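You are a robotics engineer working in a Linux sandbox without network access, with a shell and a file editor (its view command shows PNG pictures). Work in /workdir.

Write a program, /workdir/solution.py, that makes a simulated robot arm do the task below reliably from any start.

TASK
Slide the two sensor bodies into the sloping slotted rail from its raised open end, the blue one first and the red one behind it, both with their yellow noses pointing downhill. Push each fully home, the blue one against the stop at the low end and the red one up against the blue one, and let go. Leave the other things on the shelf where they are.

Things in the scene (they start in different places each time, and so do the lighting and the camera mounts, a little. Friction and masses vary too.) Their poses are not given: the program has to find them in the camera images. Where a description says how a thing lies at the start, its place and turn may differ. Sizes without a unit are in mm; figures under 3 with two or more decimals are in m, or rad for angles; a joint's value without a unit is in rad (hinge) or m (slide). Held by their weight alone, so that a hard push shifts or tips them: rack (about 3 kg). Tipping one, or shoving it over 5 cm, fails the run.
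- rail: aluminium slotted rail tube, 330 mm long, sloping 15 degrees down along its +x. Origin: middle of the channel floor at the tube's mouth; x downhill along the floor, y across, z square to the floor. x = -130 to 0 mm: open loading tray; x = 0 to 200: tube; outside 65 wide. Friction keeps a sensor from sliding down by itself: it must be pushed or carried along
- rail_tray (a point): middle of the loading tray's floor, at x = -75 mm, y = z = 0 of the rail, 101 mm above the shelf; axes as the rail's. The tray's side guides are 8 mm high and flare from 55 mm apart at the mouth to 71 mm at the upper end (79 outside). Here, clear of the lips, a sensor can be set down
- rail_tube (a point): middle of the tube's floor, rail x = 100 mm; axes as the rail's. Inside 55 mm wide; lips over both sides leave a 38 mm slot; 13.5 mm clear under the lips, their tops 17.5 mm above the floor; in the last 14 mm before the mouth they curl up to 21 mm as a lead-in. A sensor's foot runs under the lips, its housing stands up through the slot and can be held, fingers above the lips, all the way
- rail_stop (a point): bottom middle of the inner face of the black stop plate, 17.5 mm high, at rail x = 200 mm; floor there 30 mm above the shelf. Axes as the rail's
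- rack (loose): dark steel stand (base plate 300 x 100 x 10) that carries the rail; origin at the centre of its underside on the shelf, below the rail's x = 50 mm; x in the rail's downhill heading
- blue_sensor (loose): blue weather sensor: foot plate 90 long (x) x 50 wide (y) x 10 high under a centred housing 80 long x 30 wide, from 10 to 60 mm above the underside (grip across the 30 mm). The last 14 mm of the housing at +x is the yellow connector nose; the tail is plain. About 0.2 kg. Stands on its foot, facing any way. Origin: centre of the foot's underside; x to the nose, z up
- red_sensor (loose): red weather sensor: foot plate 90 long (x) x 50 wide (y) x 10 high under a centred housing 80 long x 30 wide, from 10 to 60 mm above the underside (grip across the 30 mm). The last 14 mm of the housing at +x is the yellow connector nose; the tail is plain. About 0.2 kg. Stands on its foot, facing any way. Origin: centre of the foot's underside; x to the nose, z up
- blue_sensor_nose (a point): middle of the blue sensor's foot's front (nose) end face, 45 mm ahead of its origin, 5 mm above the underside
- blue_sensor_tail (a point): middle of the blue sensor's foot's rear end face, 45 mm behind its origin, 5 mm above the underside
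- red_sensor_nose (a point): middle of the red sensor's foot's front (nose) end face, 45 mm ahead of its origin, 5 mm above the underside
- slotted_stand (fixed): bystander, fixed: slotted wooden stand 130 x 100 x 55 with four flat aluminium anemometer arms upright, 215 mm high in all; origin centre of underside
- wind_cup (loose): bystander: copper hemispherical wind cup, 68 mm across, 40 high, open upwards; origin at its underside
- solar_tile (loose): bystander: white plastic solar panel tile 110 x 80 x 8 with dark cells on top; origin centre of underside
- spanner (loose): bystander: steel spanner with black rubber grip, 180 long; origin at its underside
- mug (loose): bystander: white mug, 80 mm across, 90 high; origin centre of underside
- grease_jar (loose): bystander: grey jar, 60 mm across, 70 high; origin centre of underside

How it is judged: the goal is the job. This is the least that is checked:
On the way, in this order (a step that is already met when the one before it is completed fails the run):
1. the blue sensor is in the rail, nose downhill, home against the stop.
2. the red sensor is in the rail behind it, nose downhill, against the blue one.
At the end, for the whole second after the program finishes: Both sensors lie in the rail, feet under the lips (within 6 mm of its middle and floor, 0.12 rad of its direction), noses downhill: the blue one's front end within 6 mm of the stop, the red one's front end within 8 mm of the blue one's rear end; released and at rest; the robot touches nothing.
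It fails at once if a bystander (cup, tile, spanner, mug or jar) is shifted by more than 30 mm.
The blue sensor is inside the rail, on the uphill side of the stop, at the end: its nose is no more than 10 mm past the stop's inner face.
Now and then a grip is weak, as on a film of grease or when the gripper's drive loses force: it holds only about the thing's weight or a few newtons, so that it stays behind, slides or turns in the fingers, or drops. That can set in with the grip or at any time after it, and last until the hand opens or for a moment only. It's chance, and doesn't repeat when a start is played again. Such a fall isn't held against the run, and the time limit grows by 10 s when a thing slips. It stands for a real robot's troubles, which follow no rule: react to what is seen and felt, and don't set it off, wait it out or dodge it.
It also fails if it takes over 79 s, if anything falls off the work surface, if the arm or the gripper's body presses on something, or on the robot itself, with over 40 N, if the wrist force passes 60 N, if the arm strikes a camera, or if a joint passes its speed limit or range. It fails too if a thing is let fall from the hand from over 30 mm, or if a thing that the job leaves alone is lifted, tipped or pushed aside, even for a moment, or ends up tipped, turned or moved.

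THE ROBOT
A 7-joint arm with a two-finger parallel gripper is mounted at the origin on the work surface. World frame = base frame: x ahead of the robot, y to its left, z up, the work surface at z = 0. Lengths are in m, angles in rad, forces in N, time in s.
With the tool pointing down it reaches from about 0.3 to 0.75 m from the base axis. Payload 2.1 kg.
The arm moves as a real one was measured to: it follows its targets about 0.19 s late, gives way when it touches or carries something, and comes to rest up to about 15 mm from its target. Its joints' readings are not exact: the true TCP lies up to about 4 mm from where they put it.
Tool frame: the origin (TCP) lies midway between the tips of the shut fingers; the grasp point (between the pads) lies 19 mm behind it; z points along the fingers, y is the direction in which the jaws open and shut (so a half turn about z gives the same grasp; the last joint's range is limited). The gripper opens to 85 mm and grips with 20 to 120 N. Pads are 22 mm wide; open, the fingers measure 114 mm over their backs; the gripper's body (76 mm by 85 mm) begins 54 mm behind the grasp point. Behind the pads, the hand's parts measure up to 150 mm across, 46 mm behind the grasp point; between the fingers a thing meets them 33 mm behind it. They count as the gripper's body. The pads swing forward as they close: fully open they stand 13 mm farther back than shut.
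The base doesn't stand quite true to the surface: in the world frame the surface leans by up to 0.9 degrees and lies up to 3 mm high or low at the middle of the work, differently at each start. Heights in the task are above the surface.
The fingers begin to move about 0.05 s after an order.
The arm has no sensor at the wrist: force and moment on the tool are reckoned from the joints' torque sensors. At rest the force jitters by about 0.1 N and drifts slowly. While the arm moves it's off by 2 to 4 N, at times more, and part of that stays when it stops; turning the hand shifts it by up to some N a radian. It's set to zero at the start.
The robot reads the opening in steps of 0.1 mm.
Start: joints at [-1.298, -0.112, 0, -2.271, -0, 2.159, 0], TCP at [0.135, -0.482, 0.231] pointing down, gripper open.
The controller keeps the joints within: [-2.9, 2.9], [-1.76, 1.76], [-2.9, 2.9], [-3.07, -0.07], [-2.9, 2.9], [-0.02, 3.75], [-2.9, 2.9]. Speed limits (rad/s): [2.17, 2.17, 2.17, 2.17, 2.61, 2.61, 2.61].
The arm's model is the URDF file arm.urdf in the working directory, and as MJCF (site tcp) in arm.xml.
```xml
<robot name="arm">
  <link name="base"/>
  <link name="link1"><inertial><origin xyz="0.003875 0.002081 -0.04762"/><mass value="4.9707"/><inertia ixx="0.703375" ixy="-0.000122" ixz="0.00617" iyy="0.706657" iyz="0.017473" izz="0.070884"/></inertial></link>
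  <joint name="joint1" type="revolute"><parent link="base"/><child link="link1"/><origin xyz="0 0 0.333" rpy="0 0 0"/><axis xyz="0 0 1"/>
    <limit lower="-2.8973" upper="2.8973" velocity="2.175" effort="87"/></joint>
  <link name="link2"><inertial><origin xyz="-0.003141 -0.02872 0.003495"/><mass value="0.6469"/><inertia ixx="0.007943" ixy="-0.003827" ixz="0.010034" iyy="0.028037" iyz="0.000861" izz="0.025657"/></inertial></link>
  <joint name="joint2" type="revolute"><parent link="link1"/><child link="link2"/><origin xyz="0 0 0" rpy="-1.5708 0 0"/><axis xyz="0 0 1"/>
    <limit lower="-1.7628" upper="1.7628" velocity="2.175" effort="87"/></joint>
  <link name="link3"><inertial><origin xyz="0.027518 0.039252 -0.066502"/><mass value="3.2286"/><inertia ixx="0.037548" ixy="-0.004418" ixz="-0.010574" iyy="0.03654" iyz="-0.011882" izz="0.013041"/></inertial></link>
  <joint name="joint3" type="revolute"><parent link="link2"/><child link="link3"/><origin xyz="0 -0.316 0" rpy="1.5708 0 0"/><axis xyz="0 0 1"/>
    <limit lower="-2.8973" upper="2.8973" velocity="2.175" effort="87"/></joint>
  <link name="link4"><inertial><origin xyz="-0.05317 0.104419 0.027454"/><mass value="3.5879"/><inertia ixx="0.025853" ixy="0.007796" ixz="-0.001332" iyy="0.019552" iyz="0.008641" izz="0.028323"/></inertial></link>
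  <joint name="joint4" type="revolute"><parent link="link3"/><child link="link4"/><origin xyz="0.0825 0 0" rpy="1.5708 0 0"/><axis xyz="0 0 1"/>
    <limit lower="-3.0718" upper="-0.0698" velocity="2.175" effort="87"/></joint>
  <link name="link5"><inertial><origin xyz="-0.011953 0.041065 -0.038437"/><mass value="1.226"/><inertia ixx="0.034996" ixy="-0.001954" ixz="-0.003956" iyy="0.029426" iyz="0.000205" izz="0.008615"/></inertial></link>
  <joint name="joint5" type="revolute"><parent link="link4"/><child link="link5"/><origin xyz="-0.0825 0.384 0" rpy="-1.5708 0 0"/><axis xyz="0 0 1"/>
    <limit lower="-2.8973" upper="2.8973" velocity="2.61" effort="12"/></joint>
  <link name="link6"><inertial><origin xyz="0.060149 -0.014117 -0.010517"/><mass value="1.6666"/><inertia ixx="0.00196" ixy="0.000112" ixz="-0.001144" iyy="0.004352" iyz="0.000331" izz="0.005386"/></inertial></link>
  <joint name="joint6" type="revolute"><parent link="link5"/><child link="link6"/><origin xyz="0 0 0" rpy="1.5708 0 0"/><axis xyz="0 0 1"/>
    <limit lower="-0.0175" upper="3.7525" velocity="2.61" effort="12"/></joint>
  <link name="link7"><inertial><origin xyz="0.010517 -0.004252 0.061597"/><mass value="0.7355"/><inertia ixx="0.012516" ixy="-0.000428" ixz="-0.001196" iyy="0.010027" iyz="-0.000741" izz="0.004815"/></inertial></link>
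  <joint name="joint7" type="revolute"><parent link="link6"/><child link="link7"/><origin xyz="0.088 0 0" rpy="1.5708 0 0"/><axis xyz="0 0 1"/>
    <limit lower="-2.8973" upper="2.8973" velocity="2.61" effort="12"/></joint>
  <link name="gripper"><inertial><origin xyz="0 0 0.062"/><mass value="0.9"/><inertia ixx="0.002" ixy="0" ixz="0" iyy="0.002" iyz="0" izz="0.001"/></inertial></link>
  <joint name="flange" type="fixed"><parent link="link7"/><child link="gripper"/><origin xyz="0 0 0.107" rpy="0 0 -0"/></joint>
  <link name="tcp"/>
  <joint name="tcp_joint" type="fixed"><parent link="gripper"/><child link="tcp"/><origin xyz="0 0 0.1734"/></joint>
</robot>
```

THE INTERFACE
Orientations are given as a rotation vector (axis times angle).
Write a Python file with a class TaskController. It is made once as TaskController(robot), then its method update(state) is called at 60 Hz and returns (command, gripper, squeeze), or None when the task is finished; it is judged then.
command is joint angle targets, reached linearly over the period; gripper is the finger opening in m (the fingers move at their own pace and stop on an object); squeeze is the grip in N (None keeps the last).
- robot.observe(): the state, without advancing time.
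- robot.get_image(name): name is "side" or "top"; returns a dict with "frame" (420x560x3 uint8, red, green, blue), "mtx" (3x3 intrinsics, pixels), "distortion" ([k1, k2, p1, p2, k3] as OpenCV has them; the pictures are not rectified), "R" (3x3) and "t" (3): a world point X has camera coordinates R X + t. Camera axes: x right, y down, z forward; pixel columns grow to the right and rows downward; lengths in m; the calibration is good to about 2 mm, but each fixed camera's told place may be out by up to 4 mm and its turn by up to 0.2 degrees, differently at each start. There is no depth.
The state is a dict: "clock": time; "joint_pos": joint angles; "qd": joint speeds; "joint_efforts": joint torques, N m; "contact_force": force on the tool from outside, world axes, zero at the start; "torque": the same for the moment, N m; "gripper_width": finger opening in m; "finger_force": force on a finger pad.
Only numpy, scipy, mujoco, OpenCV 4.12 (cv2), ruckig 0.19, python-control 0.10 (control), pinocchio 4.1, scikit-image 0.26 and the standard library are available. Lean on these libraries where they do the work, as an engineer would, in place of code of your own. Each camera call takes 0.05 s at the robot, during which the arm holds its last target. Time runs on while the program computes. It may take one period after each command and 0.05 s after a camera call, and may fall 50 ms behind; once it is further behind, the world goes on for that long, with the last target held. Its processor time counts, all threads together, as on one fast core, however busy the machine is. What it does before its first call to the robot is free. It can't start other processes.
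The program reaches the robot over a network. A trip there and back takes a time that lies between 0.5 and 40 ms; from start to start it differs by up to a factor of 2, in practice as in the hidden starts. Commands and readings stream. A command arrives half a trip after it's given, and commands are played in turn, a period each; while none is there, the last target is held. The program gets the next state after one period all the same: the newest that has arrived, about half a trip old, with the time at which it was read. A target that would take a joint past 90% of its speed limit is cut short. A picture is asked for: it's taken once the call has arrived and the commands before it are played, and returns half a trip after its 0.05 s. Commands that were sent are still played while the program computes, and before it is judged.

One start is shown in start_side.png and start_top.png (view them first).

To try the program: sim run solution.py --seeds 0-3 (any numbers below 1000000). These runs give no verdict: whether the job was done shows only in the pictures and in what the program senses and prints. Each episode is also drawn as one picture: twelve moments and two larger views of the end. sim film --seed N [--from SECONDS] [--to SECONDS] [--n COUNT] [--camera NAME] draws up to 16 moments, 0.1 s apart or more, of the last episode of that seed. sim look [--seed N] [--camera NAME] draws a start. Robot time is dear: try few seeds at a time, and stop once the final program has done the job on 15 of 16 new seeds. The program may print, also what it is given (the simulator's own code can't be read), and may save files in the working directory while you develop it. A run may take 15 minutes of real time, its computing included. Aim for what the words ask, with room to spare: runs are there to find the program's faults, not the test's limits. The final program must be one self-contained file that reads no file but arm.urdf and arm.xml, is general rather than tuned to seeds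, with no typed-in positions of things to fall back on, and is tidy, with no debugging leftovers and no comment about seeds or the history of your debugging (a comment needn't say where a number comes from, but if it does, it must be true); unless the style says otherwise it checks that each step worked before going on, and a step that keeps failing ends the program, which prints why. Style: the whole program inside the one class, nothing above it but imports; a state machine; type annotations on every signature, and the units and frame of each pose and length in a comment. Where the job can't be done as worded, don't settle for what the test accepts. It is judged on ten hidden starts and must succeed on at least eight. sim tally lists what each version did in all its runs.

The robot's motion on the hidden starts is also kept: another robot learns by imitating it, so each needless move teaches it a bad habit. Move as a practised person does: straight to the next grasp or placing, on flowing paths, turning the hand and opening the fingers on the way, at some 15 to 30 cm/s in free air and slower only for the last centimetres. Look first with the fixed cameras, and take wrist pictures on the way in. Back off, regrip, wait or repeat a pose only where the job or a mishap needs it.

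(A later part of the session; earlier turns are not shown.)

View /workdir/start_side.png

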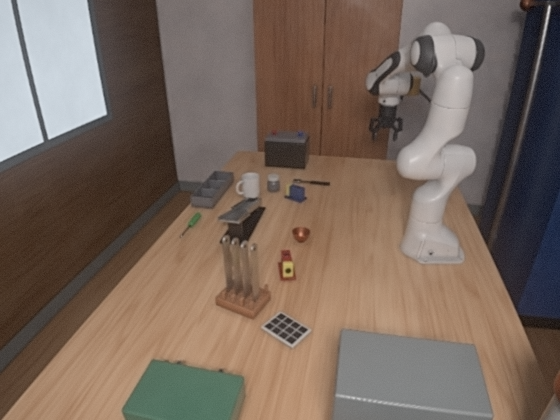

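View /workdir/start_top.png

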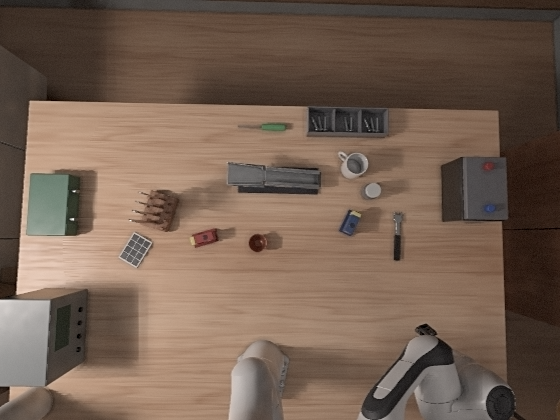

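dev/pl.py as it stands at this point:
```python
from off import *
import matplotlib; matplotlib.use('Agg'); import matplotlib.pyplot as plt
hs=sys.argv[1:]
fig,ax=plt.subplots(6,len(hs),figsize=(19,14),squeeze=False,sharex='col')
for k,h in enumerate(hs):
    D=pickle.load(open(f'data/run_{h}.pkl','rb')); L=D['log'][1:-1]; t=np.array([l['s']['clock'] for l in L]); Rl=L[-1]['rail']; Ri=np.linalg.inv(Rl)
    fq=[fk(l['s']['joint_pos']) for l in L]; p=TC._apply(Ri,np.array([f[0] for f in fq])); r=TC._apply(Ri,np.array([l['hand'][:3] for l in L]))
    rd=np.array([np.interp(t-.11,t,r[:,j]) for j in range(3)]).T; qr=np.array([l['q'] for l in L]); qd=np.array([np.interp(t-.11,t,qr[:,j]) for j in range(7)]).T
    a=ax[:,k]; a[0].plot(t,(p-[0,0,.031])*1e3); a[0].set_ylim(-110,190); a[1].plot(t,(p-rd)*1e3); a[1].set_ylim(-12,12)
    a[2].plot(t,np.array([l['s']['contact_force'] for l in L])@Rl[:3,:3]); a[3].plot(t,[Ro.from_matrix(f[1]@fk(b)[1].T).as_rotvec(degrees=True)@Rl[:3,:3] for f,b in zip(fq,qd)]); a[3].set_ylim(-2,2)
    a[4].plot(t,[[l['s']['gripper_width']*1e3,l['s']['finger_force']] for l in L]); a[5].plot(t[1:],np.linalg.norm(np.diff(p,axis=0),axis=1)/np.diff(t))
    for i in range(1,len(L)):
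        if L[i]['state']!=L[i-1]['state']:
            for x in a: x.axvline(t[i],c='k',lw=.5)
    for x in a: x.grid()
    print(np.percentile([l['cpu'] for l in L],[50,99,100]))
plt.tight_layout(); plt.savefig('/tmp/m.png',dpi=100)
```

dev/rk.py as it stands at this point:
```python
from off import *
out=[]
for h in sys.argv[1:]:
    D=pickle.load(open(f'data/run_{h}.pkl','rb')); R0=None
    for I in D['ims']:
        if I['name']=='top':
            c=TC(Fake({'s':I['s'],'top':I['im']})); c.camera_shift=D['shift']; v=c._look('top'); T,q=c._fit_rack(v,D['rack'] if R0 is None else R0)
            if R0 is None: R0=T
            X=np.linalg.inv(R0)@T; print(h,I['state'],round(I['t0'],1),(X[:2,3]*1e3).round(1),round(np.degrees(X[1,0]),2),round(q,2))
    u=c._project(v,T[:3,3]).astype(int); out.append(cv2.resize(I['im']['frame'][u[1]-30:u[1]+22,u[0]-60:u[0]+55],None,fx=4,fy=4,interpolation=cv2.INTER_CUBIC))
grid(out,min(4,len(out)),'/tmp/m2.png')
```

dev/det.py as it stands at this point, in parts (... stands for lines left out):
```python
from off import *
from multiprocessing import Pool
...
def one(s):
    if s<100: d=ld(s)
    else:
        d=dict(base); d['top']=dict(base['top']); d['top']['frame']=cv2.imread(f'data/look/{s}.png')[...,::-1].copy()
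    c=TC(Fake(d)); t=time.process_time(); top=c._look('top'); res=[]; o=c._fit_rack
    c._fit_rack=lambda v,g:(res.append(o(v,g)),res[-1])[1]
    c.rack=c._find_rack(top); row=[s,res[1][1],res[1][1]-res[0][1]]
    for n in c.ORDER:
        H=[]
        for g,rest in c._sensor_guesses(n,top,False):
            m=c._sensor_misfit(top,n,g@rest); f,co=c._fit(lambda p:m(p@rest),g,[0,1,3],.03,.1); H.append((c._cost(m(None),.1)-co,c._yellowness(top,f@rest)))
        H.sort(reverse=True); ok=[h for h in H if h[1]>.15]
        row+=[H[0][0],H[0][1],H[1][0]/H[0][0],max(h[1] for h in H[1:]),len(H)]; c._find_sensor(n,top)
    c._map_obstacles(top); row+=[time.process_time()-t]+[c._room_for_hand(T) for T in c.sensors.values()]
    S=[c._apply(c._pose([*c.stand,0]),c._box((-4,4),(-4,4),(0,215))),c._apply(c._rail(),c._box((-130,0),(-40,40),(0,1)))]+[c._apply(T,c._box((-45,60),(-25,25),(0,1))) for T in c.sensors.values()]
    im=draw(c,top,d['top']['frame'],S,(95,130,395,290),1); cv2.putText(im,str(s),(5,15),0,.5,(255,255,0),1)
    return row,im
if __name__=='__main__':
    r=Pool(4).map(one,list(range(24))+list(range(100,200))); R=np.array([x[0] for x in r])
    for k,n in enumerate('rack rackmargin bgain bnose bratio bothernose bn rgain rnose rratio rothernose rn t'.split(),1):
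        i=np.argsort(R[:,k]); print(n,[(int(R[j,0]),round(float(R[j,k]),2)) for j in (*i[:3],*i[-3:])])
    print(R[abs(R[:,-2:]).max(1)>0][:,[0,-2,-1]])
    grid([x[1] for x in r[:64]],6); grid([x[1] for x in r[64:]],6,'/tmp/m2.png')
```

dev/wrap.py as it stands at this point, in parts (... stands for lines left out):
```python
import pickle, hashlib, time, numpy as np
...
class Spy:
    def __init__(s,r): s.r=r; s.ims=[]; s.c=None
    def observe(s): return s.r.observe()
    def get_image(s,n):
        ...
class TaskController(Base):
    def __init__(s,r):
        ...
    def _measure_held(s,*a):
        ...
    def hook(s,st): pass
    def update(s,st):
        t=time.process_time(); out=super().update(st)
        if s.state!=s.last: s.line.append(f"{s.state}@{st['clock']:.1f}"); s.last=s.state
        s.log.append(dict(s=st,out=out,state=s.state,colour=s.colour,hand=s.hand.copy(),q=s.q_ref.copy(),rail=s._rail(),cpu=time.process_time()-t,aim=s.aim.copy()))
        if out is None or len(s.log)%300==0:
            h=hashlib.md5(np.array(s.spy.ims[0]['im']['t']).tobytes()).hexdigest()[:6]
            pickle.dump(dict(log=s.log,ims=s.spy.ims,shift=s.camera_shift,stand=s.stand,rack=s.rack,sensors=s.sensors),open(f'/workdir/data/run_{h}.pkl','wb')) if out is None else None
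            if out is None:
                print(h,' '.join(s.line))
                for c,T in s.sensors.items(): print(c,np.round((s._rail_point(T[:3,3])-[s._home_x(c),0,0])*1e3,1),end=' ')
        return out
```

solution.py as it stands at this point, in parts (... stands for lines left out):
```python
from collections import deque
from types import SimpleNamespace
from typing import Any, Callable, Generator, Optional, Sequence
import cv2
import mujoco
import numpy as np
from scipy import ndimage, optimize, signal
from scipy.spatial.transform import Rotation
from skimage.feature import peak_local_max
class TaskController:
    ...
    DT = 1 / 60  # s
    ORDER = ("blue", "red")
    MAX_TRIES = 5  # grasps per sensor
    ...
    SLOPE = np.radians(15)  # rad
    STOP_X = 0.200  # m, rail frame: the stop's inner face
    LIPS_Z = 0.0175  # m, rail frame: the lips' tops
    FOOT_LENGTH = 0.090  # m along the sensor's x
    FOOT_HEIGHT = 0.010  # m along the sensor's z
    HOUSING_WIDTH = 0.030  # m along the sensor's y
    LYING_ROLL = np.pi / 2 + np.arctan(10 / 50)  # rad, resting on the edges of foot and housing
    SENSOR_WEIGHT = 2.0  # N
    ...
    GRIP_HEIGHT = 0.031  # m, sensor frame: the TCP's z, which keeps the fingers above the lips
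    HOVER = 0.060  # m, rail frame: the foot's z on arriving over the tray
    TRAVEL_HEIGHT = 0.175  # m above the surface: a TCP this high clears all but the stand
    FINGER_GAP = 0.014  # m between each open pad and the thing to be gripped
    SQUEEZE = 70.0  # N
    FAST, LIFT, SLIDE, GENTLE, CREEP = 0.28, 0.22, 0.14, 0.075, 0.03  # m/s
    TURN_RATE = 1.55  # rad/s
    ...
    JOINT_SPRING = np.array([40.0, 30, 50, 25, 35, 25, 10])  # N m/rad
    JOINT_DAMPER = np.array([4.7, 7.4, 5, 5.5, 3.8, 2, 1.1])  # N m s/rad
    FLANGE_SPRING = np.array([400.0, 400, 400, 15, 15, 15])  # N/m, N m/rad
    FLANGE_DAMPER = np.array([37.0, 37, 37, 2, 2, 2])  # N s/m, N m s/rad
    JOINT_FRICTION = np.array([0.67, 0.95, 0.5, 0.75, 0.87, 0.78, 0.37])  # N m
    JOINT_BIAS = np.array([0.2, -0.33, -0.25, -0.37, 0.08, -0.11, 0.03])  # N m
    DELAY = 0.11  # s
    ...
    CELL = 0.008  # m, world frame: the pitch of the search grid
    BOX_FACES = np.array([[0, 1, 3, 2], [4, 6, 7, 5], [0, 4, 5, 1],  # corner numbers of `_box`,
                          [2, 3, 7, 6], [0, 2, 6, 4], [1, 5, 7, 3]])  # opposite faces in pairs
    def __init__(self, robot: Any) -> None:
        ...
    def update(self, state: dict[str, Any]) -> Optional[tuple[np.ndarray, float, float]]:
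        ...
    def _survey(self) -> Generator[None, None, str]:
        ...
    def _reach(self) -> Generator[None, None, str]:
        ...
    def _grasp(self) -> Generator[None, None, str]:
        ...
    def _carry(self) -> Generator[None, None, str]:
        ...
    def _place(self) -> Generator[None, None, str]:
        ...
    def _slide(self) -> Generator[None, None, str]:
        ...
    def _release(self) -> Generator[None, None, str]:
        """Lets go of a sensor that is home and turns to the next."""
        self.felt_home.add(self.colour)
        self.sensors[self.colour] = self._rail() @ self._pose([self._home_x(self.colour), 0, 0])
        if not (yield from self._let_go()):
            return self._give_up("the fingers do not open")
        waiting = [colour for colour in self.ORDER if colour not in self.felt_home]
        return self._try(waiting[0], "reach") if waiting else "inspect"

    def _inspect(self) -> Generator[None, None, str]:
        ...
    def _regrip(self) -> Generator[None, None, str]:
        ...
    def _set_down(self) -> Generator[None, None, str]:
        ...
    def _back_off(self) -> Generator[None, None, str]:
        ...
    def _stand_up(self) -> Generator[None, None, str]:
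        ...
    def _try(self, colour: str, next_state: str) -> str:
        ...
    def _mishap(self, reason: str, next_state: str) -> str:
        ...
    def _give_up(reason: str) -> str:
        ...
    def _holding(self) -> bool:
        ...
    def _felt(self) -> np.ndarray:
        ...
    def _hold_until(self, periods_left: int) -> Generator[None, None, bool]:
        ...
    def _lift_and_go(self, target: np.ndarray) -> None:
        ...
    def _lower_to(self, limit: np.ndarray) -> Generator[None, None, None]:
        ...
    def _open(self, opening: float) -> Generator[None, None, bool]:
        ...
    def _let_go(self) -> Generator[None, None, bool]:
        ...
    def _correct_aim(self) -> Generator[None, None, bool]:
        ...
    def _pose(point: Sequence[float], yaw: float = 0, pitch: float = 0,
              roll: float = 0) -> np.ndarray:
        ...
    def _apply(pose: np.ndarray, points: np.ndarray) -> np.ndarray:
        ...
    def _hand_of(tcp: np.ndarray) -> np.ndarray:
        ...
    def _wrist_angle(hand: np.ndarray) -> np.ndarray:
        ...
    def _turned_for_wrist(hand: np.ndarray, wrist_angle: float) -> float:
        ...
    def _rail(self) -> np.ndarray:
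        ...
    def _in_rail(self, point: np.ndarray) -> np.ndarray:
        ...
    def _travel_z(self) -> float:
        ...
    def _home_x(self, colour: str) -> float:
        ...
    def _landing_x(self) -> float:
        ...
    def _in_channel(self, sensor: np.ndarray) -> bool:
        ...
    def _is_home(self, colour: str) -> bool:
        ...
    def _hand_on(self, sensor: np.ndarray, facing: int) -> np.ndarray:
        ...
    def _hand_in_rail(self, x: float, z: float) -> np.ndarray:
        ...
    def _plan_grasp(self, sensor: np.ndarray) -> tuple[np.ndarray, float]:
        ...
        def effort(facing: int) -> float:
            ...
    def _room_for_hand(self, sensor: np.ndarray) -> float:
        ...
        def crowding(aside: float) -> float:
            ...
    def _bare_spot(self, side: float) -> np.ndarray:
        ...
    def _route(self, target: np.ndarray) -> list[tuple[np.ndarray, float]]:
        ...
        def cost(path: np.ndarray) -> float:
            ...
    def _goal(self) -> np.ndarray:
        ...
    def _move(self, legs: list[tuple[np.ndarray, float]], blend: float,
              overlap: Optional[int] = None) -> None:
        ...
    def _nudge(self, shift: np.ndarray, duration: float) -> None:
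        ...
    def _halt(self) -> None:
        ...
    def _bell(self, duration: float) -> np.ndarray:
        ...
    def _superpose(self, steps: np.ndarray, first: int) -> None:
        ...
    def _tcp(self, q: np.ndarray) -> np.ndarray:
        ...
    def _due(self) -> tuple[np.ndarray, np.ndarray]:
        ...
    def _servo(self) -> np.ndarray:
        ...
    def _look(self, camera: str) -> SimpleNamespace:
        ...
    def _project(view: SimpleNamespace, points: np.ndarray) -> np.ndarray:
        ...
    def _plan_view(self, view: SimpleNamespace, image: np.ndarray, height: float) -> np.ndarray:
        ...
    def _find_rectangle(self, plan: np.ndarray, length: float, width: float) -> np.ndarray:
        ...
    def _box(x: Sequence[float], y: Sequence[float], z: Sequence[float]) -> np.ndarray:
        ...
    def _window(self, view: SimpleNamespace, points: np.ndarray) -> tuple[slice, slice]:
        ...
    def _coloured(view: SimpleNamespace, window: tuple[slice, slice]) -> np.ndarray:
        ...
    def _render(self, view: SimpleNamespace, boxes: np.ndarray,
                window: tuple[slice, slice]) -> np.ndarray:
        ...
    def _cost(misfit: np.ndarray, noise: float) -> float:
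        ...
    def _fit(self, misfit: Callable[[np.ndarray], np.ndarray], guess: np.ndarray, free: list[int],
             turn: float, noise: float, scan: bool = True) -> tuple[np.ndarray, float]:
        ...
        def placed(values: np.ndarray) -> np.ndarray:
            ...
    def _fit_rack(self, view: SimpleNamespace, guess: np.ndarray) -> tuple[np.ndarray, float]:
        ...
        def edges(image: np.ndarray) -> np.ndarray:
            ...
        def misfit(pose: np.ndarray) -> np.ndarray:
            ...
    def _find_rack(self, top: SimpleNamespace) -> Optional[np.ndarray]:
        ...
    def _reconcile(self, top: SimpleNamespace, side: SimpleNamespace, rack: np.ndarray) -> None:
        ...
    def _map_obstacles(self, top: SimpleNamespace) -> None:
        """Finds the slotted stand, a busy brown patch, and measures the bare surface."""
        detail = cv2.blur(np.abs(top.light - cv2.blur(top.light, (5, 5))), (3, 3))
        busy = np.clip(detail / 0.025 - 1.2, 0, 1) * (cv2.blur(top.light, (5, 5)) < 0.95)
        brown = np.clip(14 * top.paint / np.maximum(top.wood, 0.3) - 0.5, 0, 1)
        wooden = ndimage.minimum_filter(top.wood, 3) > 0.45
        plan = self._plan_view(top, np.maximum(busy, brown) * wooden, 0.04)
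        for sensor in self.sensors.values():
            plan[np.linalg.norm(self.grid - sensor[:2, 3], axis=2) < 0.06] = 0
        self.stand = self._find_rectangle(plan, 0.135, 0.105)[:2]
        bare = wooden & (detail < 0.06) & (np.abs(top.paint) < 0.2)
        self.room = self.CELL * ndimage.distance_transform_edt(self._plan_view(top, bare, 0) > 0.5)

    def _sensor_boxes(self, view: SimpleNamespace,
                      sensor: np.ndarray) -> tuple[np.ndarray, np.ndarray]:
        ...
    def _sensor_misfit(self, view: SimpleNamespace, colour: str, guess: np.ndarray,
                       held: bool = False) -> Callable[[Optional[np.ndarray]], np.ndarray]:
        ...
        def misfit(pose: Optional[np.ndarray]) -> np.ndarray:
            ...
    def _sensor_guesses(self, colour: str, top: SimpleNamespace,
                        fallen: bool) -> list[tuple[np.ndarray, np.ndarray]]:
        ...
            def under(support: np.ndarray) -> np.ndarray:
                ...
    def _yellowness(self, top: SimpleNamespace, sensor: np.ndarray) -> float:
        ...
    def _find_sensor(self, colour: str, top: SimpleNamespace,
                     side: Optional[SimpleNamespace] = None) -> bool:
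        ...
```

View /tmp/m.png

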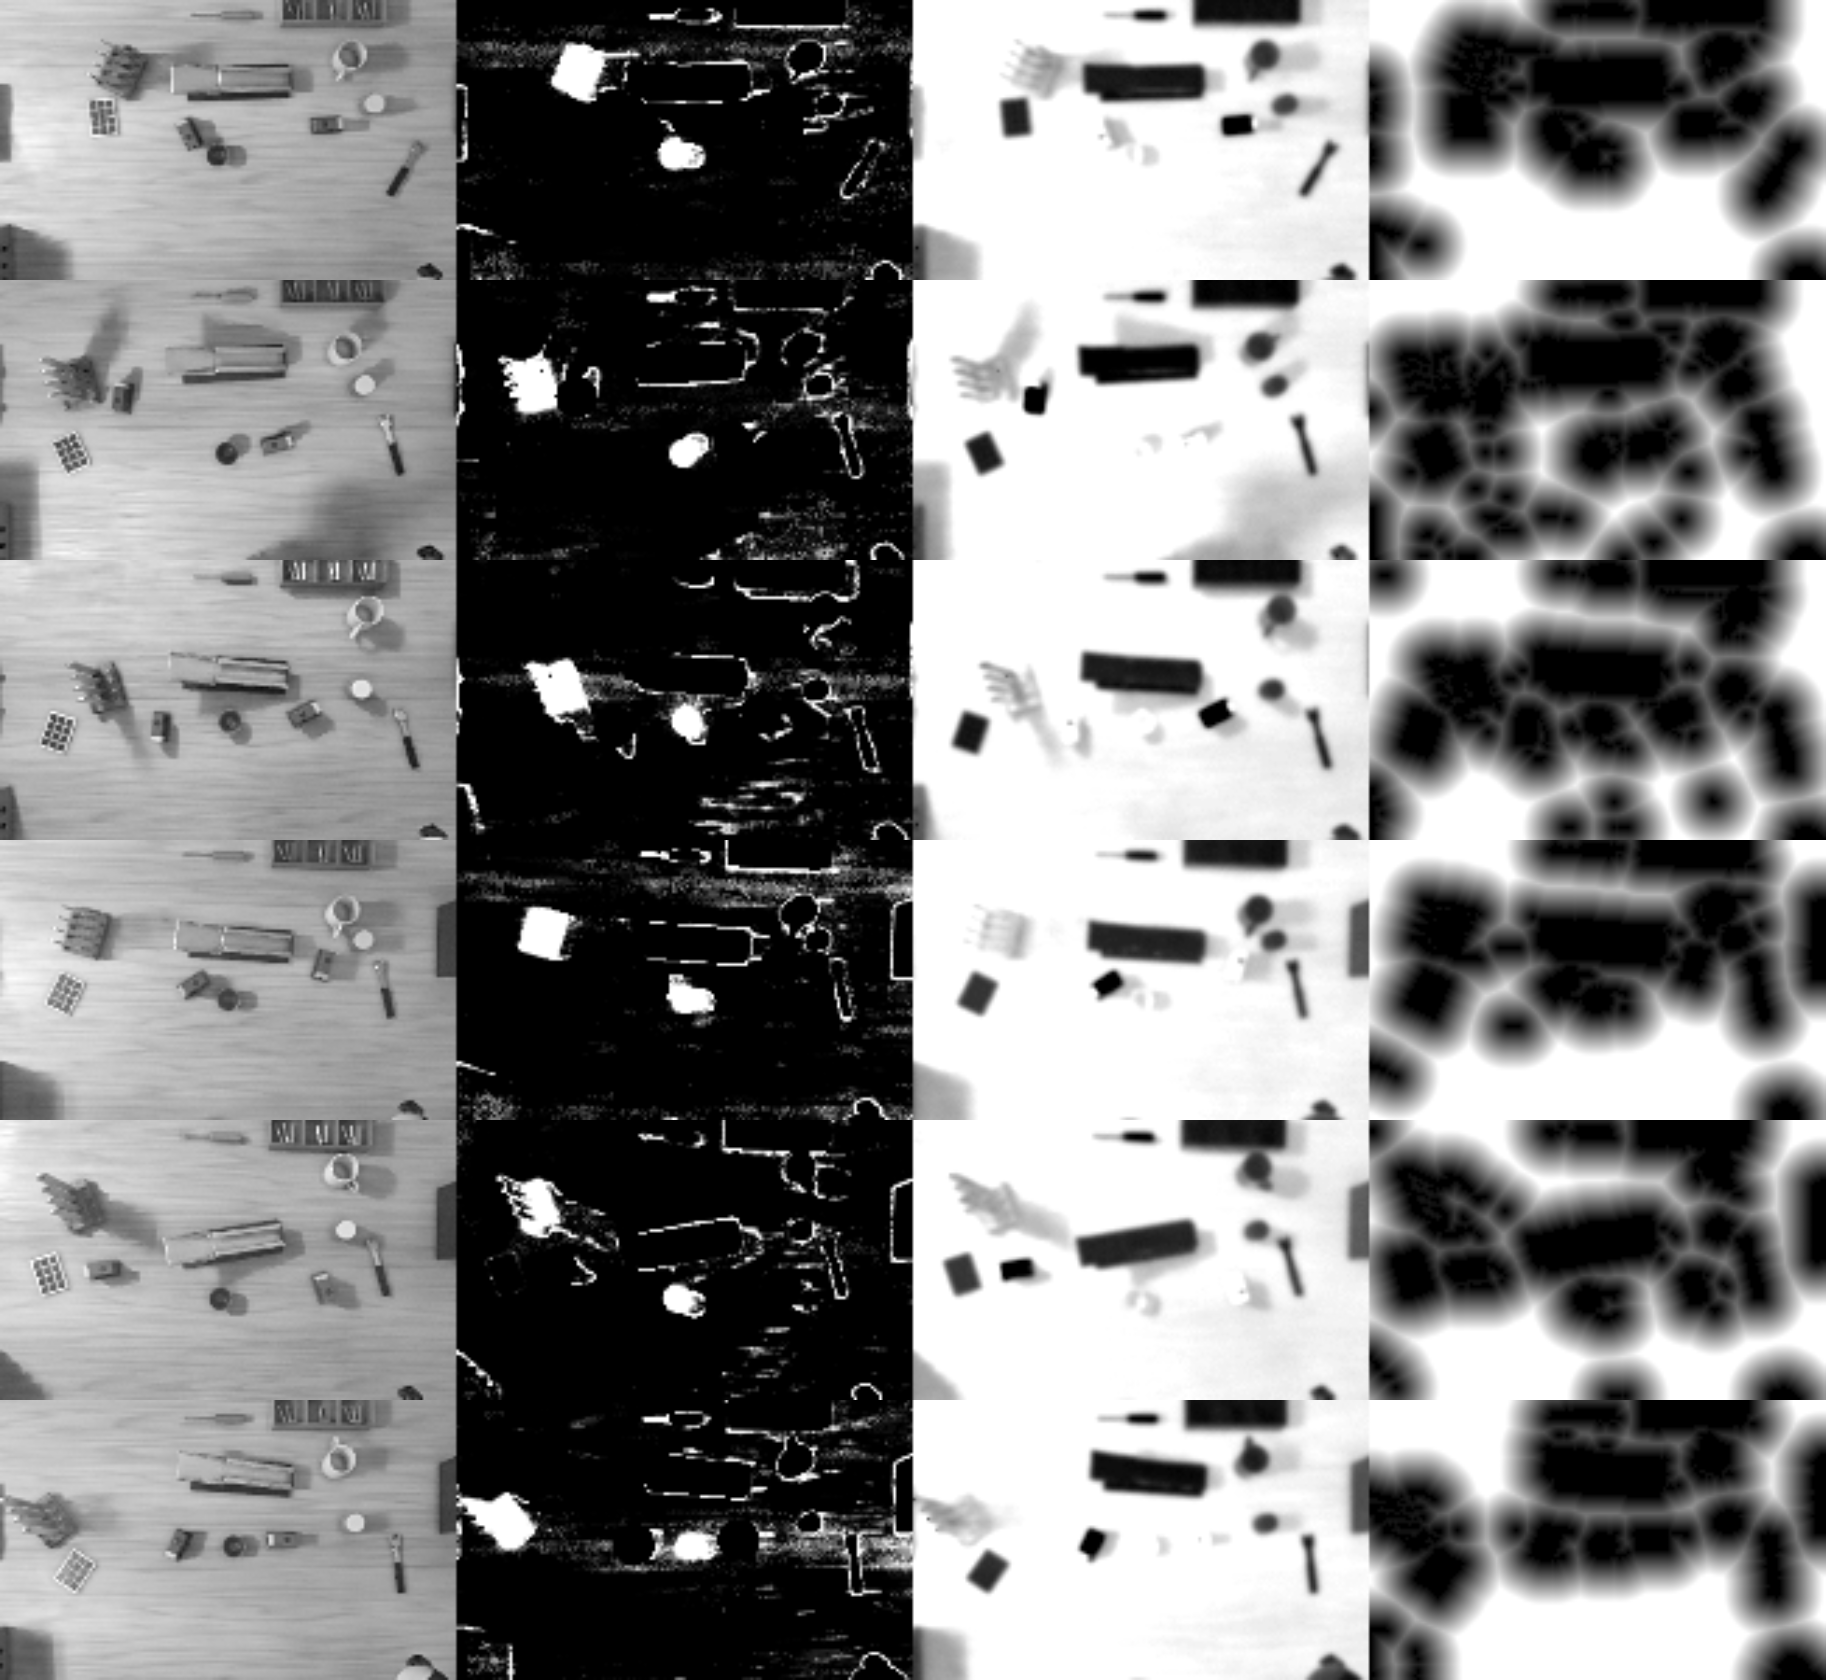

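```bash
cd /workdir; python3 - <<'E'
s=open('solution.py').read()
def rep(a,b):
    global s
    assert s.count(a)==1,(s.count(a),a); s=s.replace(a,b)
rep("""        self.stand = self._find_rectangle(plan, 0.135, 0.105)[:2]
""","""        self.stand = self.grid[self.in_reach][ndimage.gaussian_filter(plan, 5)[self.in_reach].argmax()]
""")
rep("bare = wooden & (detail < 0.06) & (np.abs(top.paint) < 0.2)","bare = wooden & (cv2.blur(detail, (5, 5)) < 0.06) & (np.abs(top.paint) < 0.2)")
open('solution.py','w').write(s)
s=open('dev/det.py').read().replace("grid([x[1] for x in r[:64]],6); grid([x[1] for x in r[64:]],6,'/tmp/m2.png')","grid([x[1][:135,:140] for x in r],13)"); open('dev/det.py','w').write(s)
E
cat > dev/wrap.py <<'E'
import pickle, hashlib, time, numpy as np
_ns={}
exec(compile(open('/workdir/solution.py').read(),'solution.py','exec'),_ns)
Base=_ns['TaskController']
class Spy:
    def __init__(s,r): s.r=r; s.ims=[]; s.c=None
    def observe(s): return s.r.observe()
    def get_image(s,n):
        a=s.c.now['clock']; im=s.r.get_image(n); s.ims.append(dict(name=n,im=im,t0=a,s=s.r.observe(),state=s.c.state,colour=s.c.colour,facing=s.c.facing)); return im
class Logged(Base):
    def __init__(s,r):
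        s.spy=Spy(r); s.spy.c=s; s.log=[]; s.last=None; s.line=[]; s.dumped=False; super().__init__(s.spy)
    def _correct_aim(s):
        r=yield from super()._correct_aim(); s.line.append(f"aim{np.round(s.aim[1:]*1e3,1)}{'' if r else '!'}"); return r
    def update(s,st):
        t=time.process_time(); out=super().update(st)
        if s.state!=s.last: s.line.append(f"{s.state}@{st['clock']:.1f}"); s.last=s.state
        s.log.append(dict(s=st,out=out,state=s.state,colour=s.colour,hand=s.hand.copy(),q=s.q_ref.copy(),rail=s._rail(),cpu=time.process_time()-t,aim=s.aim.copy()))
        if out is None or (st['clock']>70 and not s.dumped):
            s.dumped=True; h=hashlib.md5(np.array(s.spy.ims[0]['im']['t']).tobytes()).hexdigest()[:6]
            pickle.dump(dict(log=s.log,ims=s.spy.ims,shift=s.camera_shift,stand=s.stand,rack=s.rack,sensors=s.sensors),open(f'/workdir/data/run_{h}.pkl','wb'))
            print(h,' '.join(s.line))
            for c,T in s.sensors.items(): print(c,np.round((s._in_rail(T[:3,3])-[s._home_x(c),0,0])*1e3,1),end=' ')
        return out
TaskController=Logged
E
cd dev; OMP_NUM_THREADS=1 python3 det.py >/dev/null; cd ..; sim run dev/wrap.py --seeds 9; for s in 151 196 106; do sim run dev/wrap.py --seeds $s; done
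```

View /tmp/m.png

```text
seed 9: ran (29.68 s, 0.71 s of it while the program computed)
  peaks (forces smoothed over 0.04 s; joint_speed as a share of its limit): {'wrist_N': 7.14, 'joint_speed': 0.61}
  printed:
    5.9 s, blue sensor: it slipped out of the fingers.
    Both sensors are home.
    7a3e4d survey@0.0 reach@0.4 grasp@4.9 carry@5.2 inspect@5.9 reach@7.6 grasp@10.1 carry@10.4 place@12.5 aim[ 1.1 -6.5] slide@13.5 release@16.8 reach@17.1 grasp@19.9 carry@20.2 place@22.6 aim[ 1.6 -1.9] slide@23.6 release@26.1 inspect@26.4 done@28.0
    blue [-1.8  2.5 -0. ] red [-2.   1.9 -0. ] 
seed 9 drawn, picture: /workdir/pics/film_39_9.png
1 run
seed 151: ran (24.42 s, 0.56 s of it while the program computed)
  peaks (forces smoothed over 0.04 s; joint_speed as a share of its limit): {'wrist_N': 9.83, 'joint_speed': 0.77}
  printed:
    Both sensors are home.
    d6f1e4 survey@0.0 reach@0.6 grasp@4.6 carry@5.0 place@7.1 aim[-2.6 -6.1] slide@8.1 release@11.6 reach@11.8 grasp@14.9 carry@15.2 place@17.4 aim[-3.8 -7.6] slide@18.3 release@20.9 inspect@21.2 done@22.8
    blue [-1.1  1.1  0. ] red [-1.3 -0.2  0. ] 
seed 151 drawn, picture: /workdir/pics/film_40_151.png
1 run
seed 196: ran (24.92 s, 0.47 s of it while the program computed)
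  peaks (forces smoothed over 0.04 s; joint_speed as a share of its limit): {'wrist_N': 9.78, 'joint_speed': 0.76}
  printed:
    Both sensors are home.
    0b137b survey@0.0 reach@0.4 grasp@4.5 carry@4.9 place@8.1 aim[-0.5  0.6] slide@9.1 release@12.1 reach@12.4 grasp@15.2 carry@15.5 place@17.9 aim[-1.4 -5.3] slide@18.9 release@21.2 inspect@21.5 done@23.2
    blue [-1.9  0.8 -0. ] red [-2.7  0.9 -0. ] 
seed 196 drawn, picture: /workdir/pics/film_41_196.png
1 run
seed 106: ran (24.21 s, 0.46 s of it while the program computed)
  peaks (forces smoothed over 0.04 s; joint_speed as a share of its limit): {'wrist_N': 7.7, 'joint_speed': 0.51}
  printed:
    Both sensors are home.
    9bb0b3 survey@0.0 reach@0.5 grasp@4.9 carry@5.3 place@7.3 aim[-3.7 -0.6] slide@8.3 release@11.3 reach@11.6 grasp@14.5 carry@14.8 place@17.4 aim[-3.5 -6.1] slide@18.4 release@20.7 inspect@21.0 done@22.6
    blue [-1.2  2.8  0. ] red [-1.5 -1.   0. ] 
seed 106 drawn, picture: /workdir/pics/film_42_106.png
1 run
```

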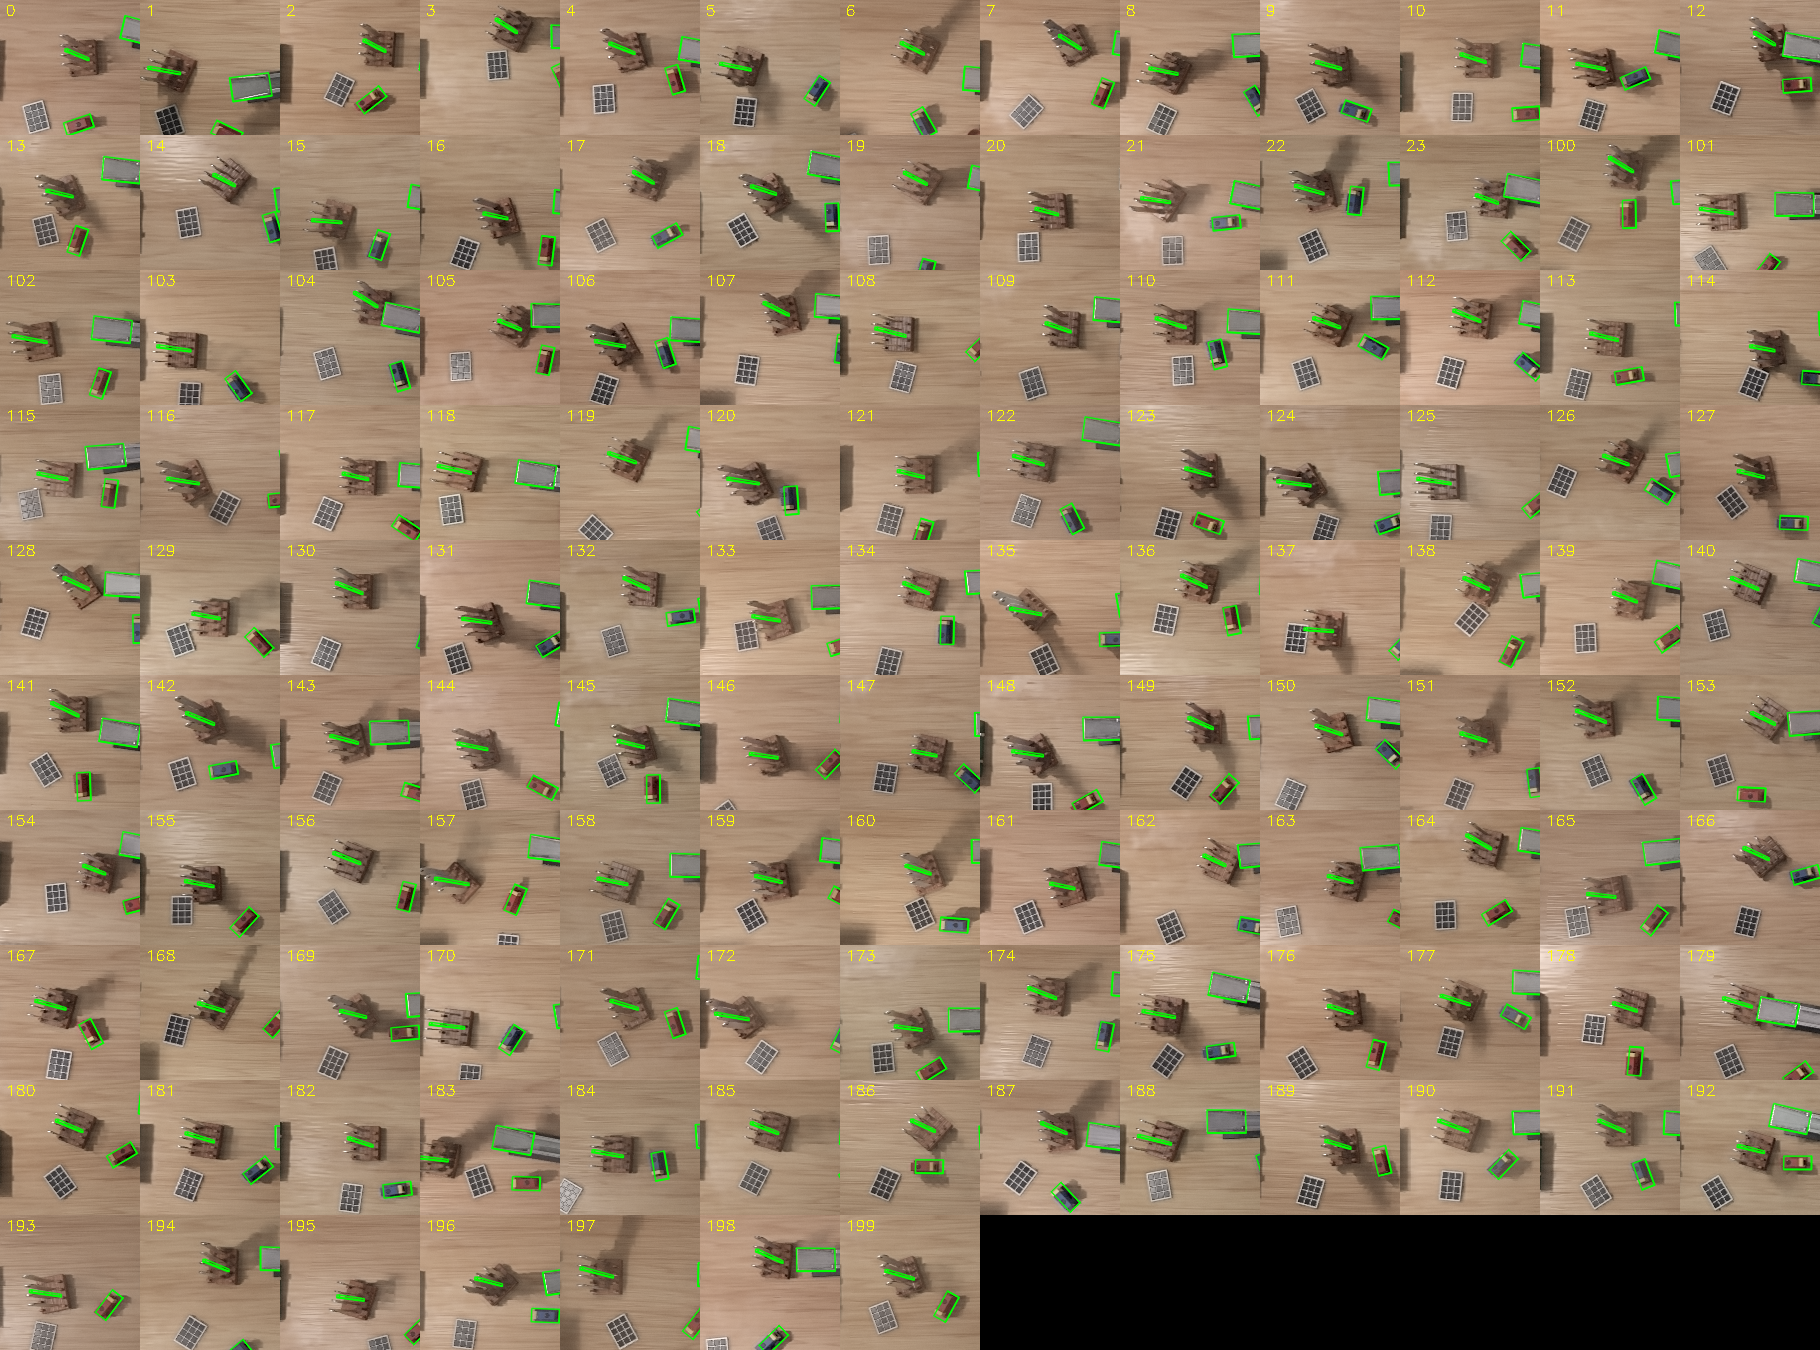

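```bash
cd /workdir/dev; python3 pl.py d6f1e4 0b137b; python3 rk.py d6f1e4 0b137b 9bb0b3 7a3e4d; cd ..; sim film --seed 196 --from 3.6 --to 9 --n 16 --camera side
```

View /tmp/m.png

```text
[0.     0.003  0.0326]
[0.     0.0023 0.0454]
d6f1e4 survey 0.0 [-0.  0.] -0.0 0.66
d6f1e4 inspect 22.8 [-0.   0.4] 0.1 0.7
0b137b survey 0.0 [0. 0.] -0.0 0.7
0b137b inspect 23.2 [0.2 0.5] 0.04 0.65
9bb0b3 survey 0.0 [0. 0.] 0.0 0.68
9bb0b3 inspect 22.6 [-0.4  1.1] -0.0 0.66
7a3e4d survey 0.0 [0. 0.] -0.0 0.77
7a3e4d inspect 7.6 [-0.1  0. ] -0.0 0.77
7a3e4d inspect 28.0 [-0.2  0.2] -0.06 0.73
picture: /workdir/pics/part_1_196.png
```

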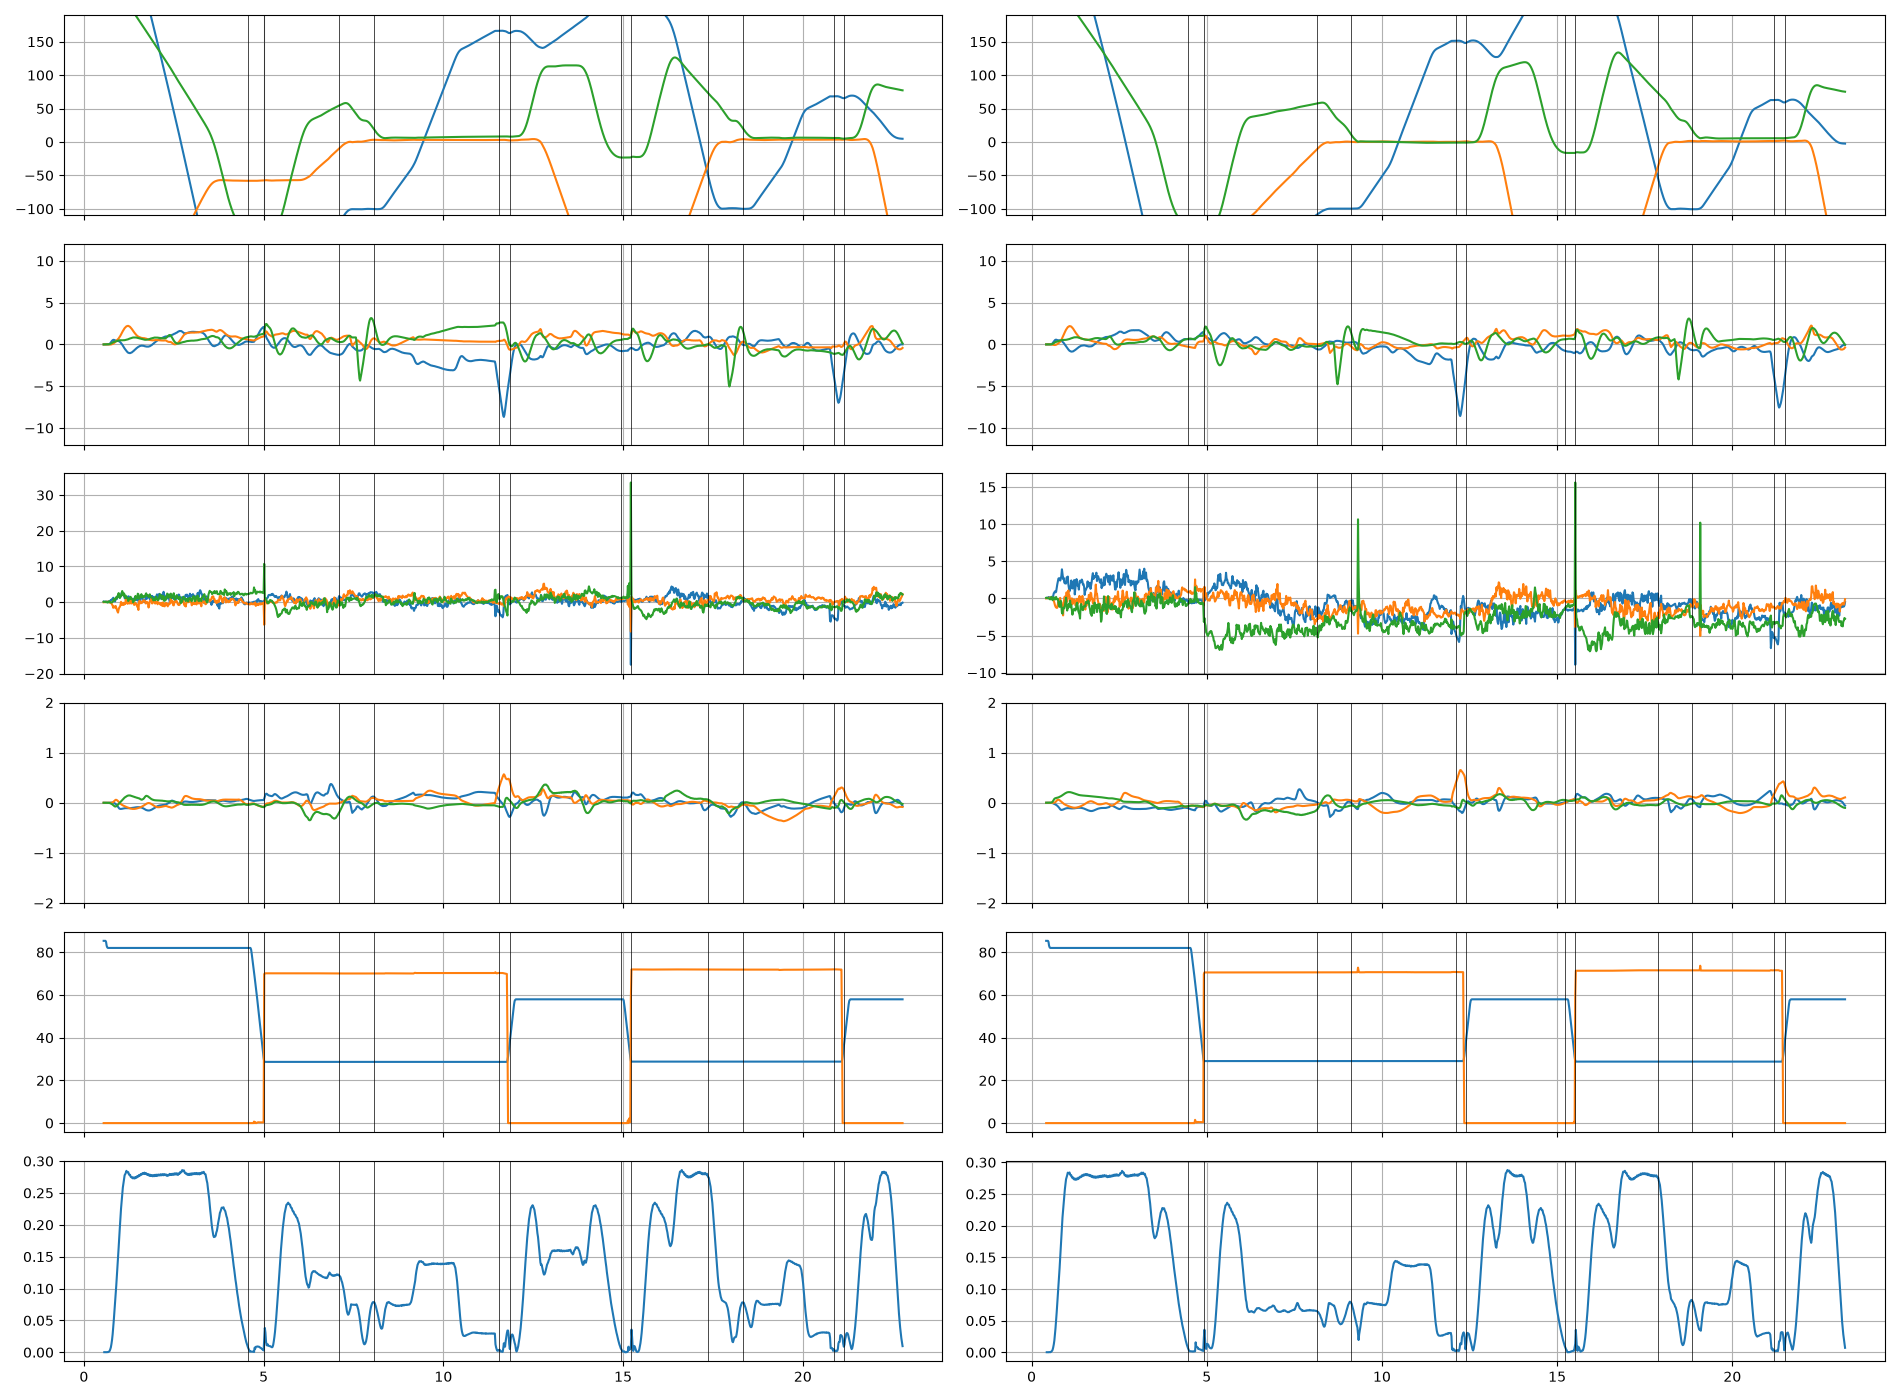

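```bash
cd /workdir; cat > dev/fault.py <<'E'
exec(open('/workdir/dev/wrap.py').read())
F=open('/workdir/dev/fault.txt').read().split()
class TaskController(Logged):
    used=None; t0=None
    def once(s,kind):
        s.used=s.used or set(); key=f'{kind}:{s.colour}'
        if key in F and key not in s.used: s.used.add(key); return True
        return False
    def _correct_aim(s):
        r=yield from super()._correct_aim()
        if s.once('aim'): s._nudge(s._rail()[:3,1]*.011,.25)
        return r
    def _plan_grasp(s,T):
        h,o=super()._plan_grasp(T)
        if s.once('pitch'): h[4]+=np.radians(12)*s.facing
        if s.once('high'): h[2]+=.017
        return h,o
    def _carry(s):
        for kind,sg in (('topL',1),('topR',-1)):
            if s.once(kind):
                g=s._goal(); s.compliant=False; out=np.r_[-g[:2]/np.linalg.norm(g[:2])*.04,0,0,0,0]
                s._move([(g+out+[0,0,.05,0,0,0],.2),(g+out+[0,0,.035,0,0,sg*1.0],.2),(g+out+[0,0,.022,0,0,sg*1.0],.1)],.4)
                yield from s._hold_until(0); yield from s._open(.07)
                b=np.r_[s._pose([0,0,0],*s.hand[3:])[:3,2],0,0,0]; s._move([(s._goal()+.08*b,.15)],.3)
                while len(s.plan): yield
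                return 'inspect'
        return (yield from super()._carry())
    def update(s,st):
        out=super().update(st)
        if out is None: return out
        if s.state=='carry' and 30<len(s.plan)<75 and s.once('drop'): s.t0=(st['clock'],.3,.04)
        if s.state=='slide' and s._in_rail(s.hand[:3])[0]>-.01 and s.once('stay'): s.t0=(st['clock'],.55,.034)
        if s.state=='slide' and s._in_rail(s.hand[:3])[0]>-.01 and s.once('lag'): s.t0=(st['clock'],.2,.034)
        if s.t0 and st['clock']<s.t0[0]+s.t0[1]: return out[0],s.t0[2],out[2]
        return out
E
r(){ echo "$2" > dev/fault.txt; echo "== $2"; sim run dev/fault.py --seeds $1 | grep -v '^1 run'; }; r 10 "aim:blue pitch:red"; r 13 "stay:blue drop:red"; r 19 "topL:blue"
```

```text
== aim:blue pitch:red
seed 10: stopped at 9.47 s: the program stopped with an error, or used up its computing time (9.47 s, 0.39 s of it while the program computed)
  peaks (forces smoothed over 0.04 s; joint_speed as a share of its limit): {'wrist_N': 10.4, 'joint_speed': 0.6}
  printed:
    Traceback (most recent call last):
      File "/workdir/dev/fault.py", line 29, in update
        out=super().update(st)
      File "<string>", line 16, in update
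      File "solution.py", line 129, in update
        next(self.running)
        ~~~~^^^^^^^^^^^^^^
      File "solution.py", line 272, in _back_off
        self._halt()
        ~~~~~~~~~~^^
      File "solution.py", line 560, in _halt
        self.plan = self.plan[:1] * np.linspace(1, 0, 3 if self.compliant else 12)[:, None]
                    ~~~~~~~~~~~~~~^~~~~~~~~~~~~~~~~~~~~~~~~~~~~~~~~~~~~~~~~~~~~~~~~~~~~~~~~
    ValueError: operands could not be broadcast together with shapes (0,6) (3,1) 
    8.5 s, blue sensor: it jammed.
seed 10 drawn, picture: /workdir/pics/film_43_10.png
== stay:blue drop:red
seed 13: ran (33.42 s, 1.33 s of it while the program computed)
  peaks (forces smoothed over 0.04 s; joint_speed as a share of its limit): {'wrist_N': 7.2, 'joint_speed': 0.75}
  printed:
    9.0 s, blue sensor: it stayed behind in the rail.
    16.9 s, red sensor: it slipped out of the fingers.
    Both sensors are home.
    01f2fa survey@0.0 reach@0.5 grasp@3.7 carry@4.0 place@6.2 aim[-2.4 -1.1] slide@7.2 inspect@9.0 reach@11.4 grasp@14.6 carry@14.8 inspect@16.9 reach@18.5 grasp@21.1 carry@21.4 place@23.1 aim[-1.4 -2. ] slide@24.1 release@26.6 reach@26.9 grasp@28.9 slide@29.2 release@29.5 inspect@29.8 done@31.8
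    red [-1.1  0.2  0. ] blue [-0.2 -0.5 -0. ] 
seed 13 drawn, picture: /workdir/pics/film_44_13.png
== topL:blue
seed 19: ran (32.85 s, 0.66 s of it while the program computed)
  peaks (forces smoothed over 0.04 s; joint_speed as a share of its limit): {'wrist_N': 9.99, 'joint_speed': 0.85}
  printed:
    Both sensors are home.
    bca854 survey@0.0 reach@0.5 grasp@5.0 carry@5.3 inspect@8.4 reach@10.7 grasp@13.0 carry@13.3 place@15.7 aim[ 3.9 -2.4] slide@16.7 release@20.0 reach@20.3 grasp@23.0 carry@23.3 place@25.8 aim[-1.1 -4.6] slide@26.7 release@29.2 inspect@29.5 done@31.3
    blue [-0.1 -0.8  0. ] red [-1.1  1.5  0. ] 
seed 19 drawn, picture: /workdir/pics/film_45_19.png
```

```bash
cd /workdir; python3 - <<'E'
s=open('solution.py').read()
def rep(a,b):
    global s
    assert s.count(a)==1,(s.count(a),a); s=s.replace(a,b)
rep("""        self.plan = self.plan[:1] * np.linspace(1, 0, 3 if self.compliant else 12)[:, None]
""","""        step = self.plan[0] if len(self.plan) else np.zeros(6)
        self.plan = np.outer(np.linspace(1, 0, 3 if self.compliant else 12), step)
""")
rep("""        waiting = [colour for colour in self.ORDER if colour not in self.felt_home]
""","""        later = self.ORDER[self.ORDER.index(self.colour) + 1:]
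        waiting = [colour for colour in later if colour not in self.felt_home]
""")
open('solution.py','w').write(s)
s=open('dev/fault.py').read()
rep("(g+out+[0,0,.05,0,0,0],.2),(g+out+[0,0,.035,0,0,sg*1.0],.2),(g+out+[0,0,.022,0,0,sg*1.0],.1)","(g+out+[0,0,.08,0,0,0],.2),(g+out+[0,0,.07,0,0,sg*1.3],.2)")
rep("s._open(.07)","s._open(.085)")
open('dev/fault.py','w').write(s)
E
r(){ echo "$2" > dev/fault.txt; echo "== $2"; sim run dev/fault.py --seeds $1 | grep -v '^1 run'; }; r 10 "aim:blue pitch:red"; r 19 "topL:blue"
```

```text
== aim:blue pitch:red
seed 10: ran (13.29 s, 0.81 s of it while the program computed)
  peaks (forces smoothed over 0.04 s; joint_speed as a share of its limit): {'wrist_N': 10.97, 'joint_speed': 0.6}
  printed:
    8.5 s, blue sensor: it jammed.
    Giving up: the red sensor cannot be found standing or lying in reach.
    1c1e9d survey@0.0 reach@0.5 grasp@3.5 carry@3.7 place@6.4 aim[ 0.7 -4.9] slide@7.4 back_off@8.5 inspect@9.5 failed@11.4
    red [-145.8 -209.7 -106.3] blue [-0.6  2.8 -0. ] 
seed 10 drawn, picture: /workdir/pics/film_46_10.png
== topL:blue
seed 19: ran (33.8 s, 0.76 s of it while the program computed)
  peaks (forces smoothed over 0.04 s; joint_speed as a share of its limit): {'wrist_N': 10.13, 'joint_speed': 0.84}
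  printed:
    Both sensors are home.
    bca854 survey@0.0 reach@0.5 grasp@5.0 carry@5.3 inspect@8.8 reach@11.3 grasp@13.7 carry@14.0 place@16.6 aim[ 4.2 -2.5] slide@17.6 release@20.9 reach@21.2 grasp@23.9 carry@24.2 place@26.6 aim[-1.  -4.6] slide@27.6 release@30.1 inspect@30.4 done@32.1
    blue [-0.1  0.1  0. ] red [-1.   1.8 -0. ] 
seed 19 drawn, picture: /workdir/pics/film_47_19.png
```

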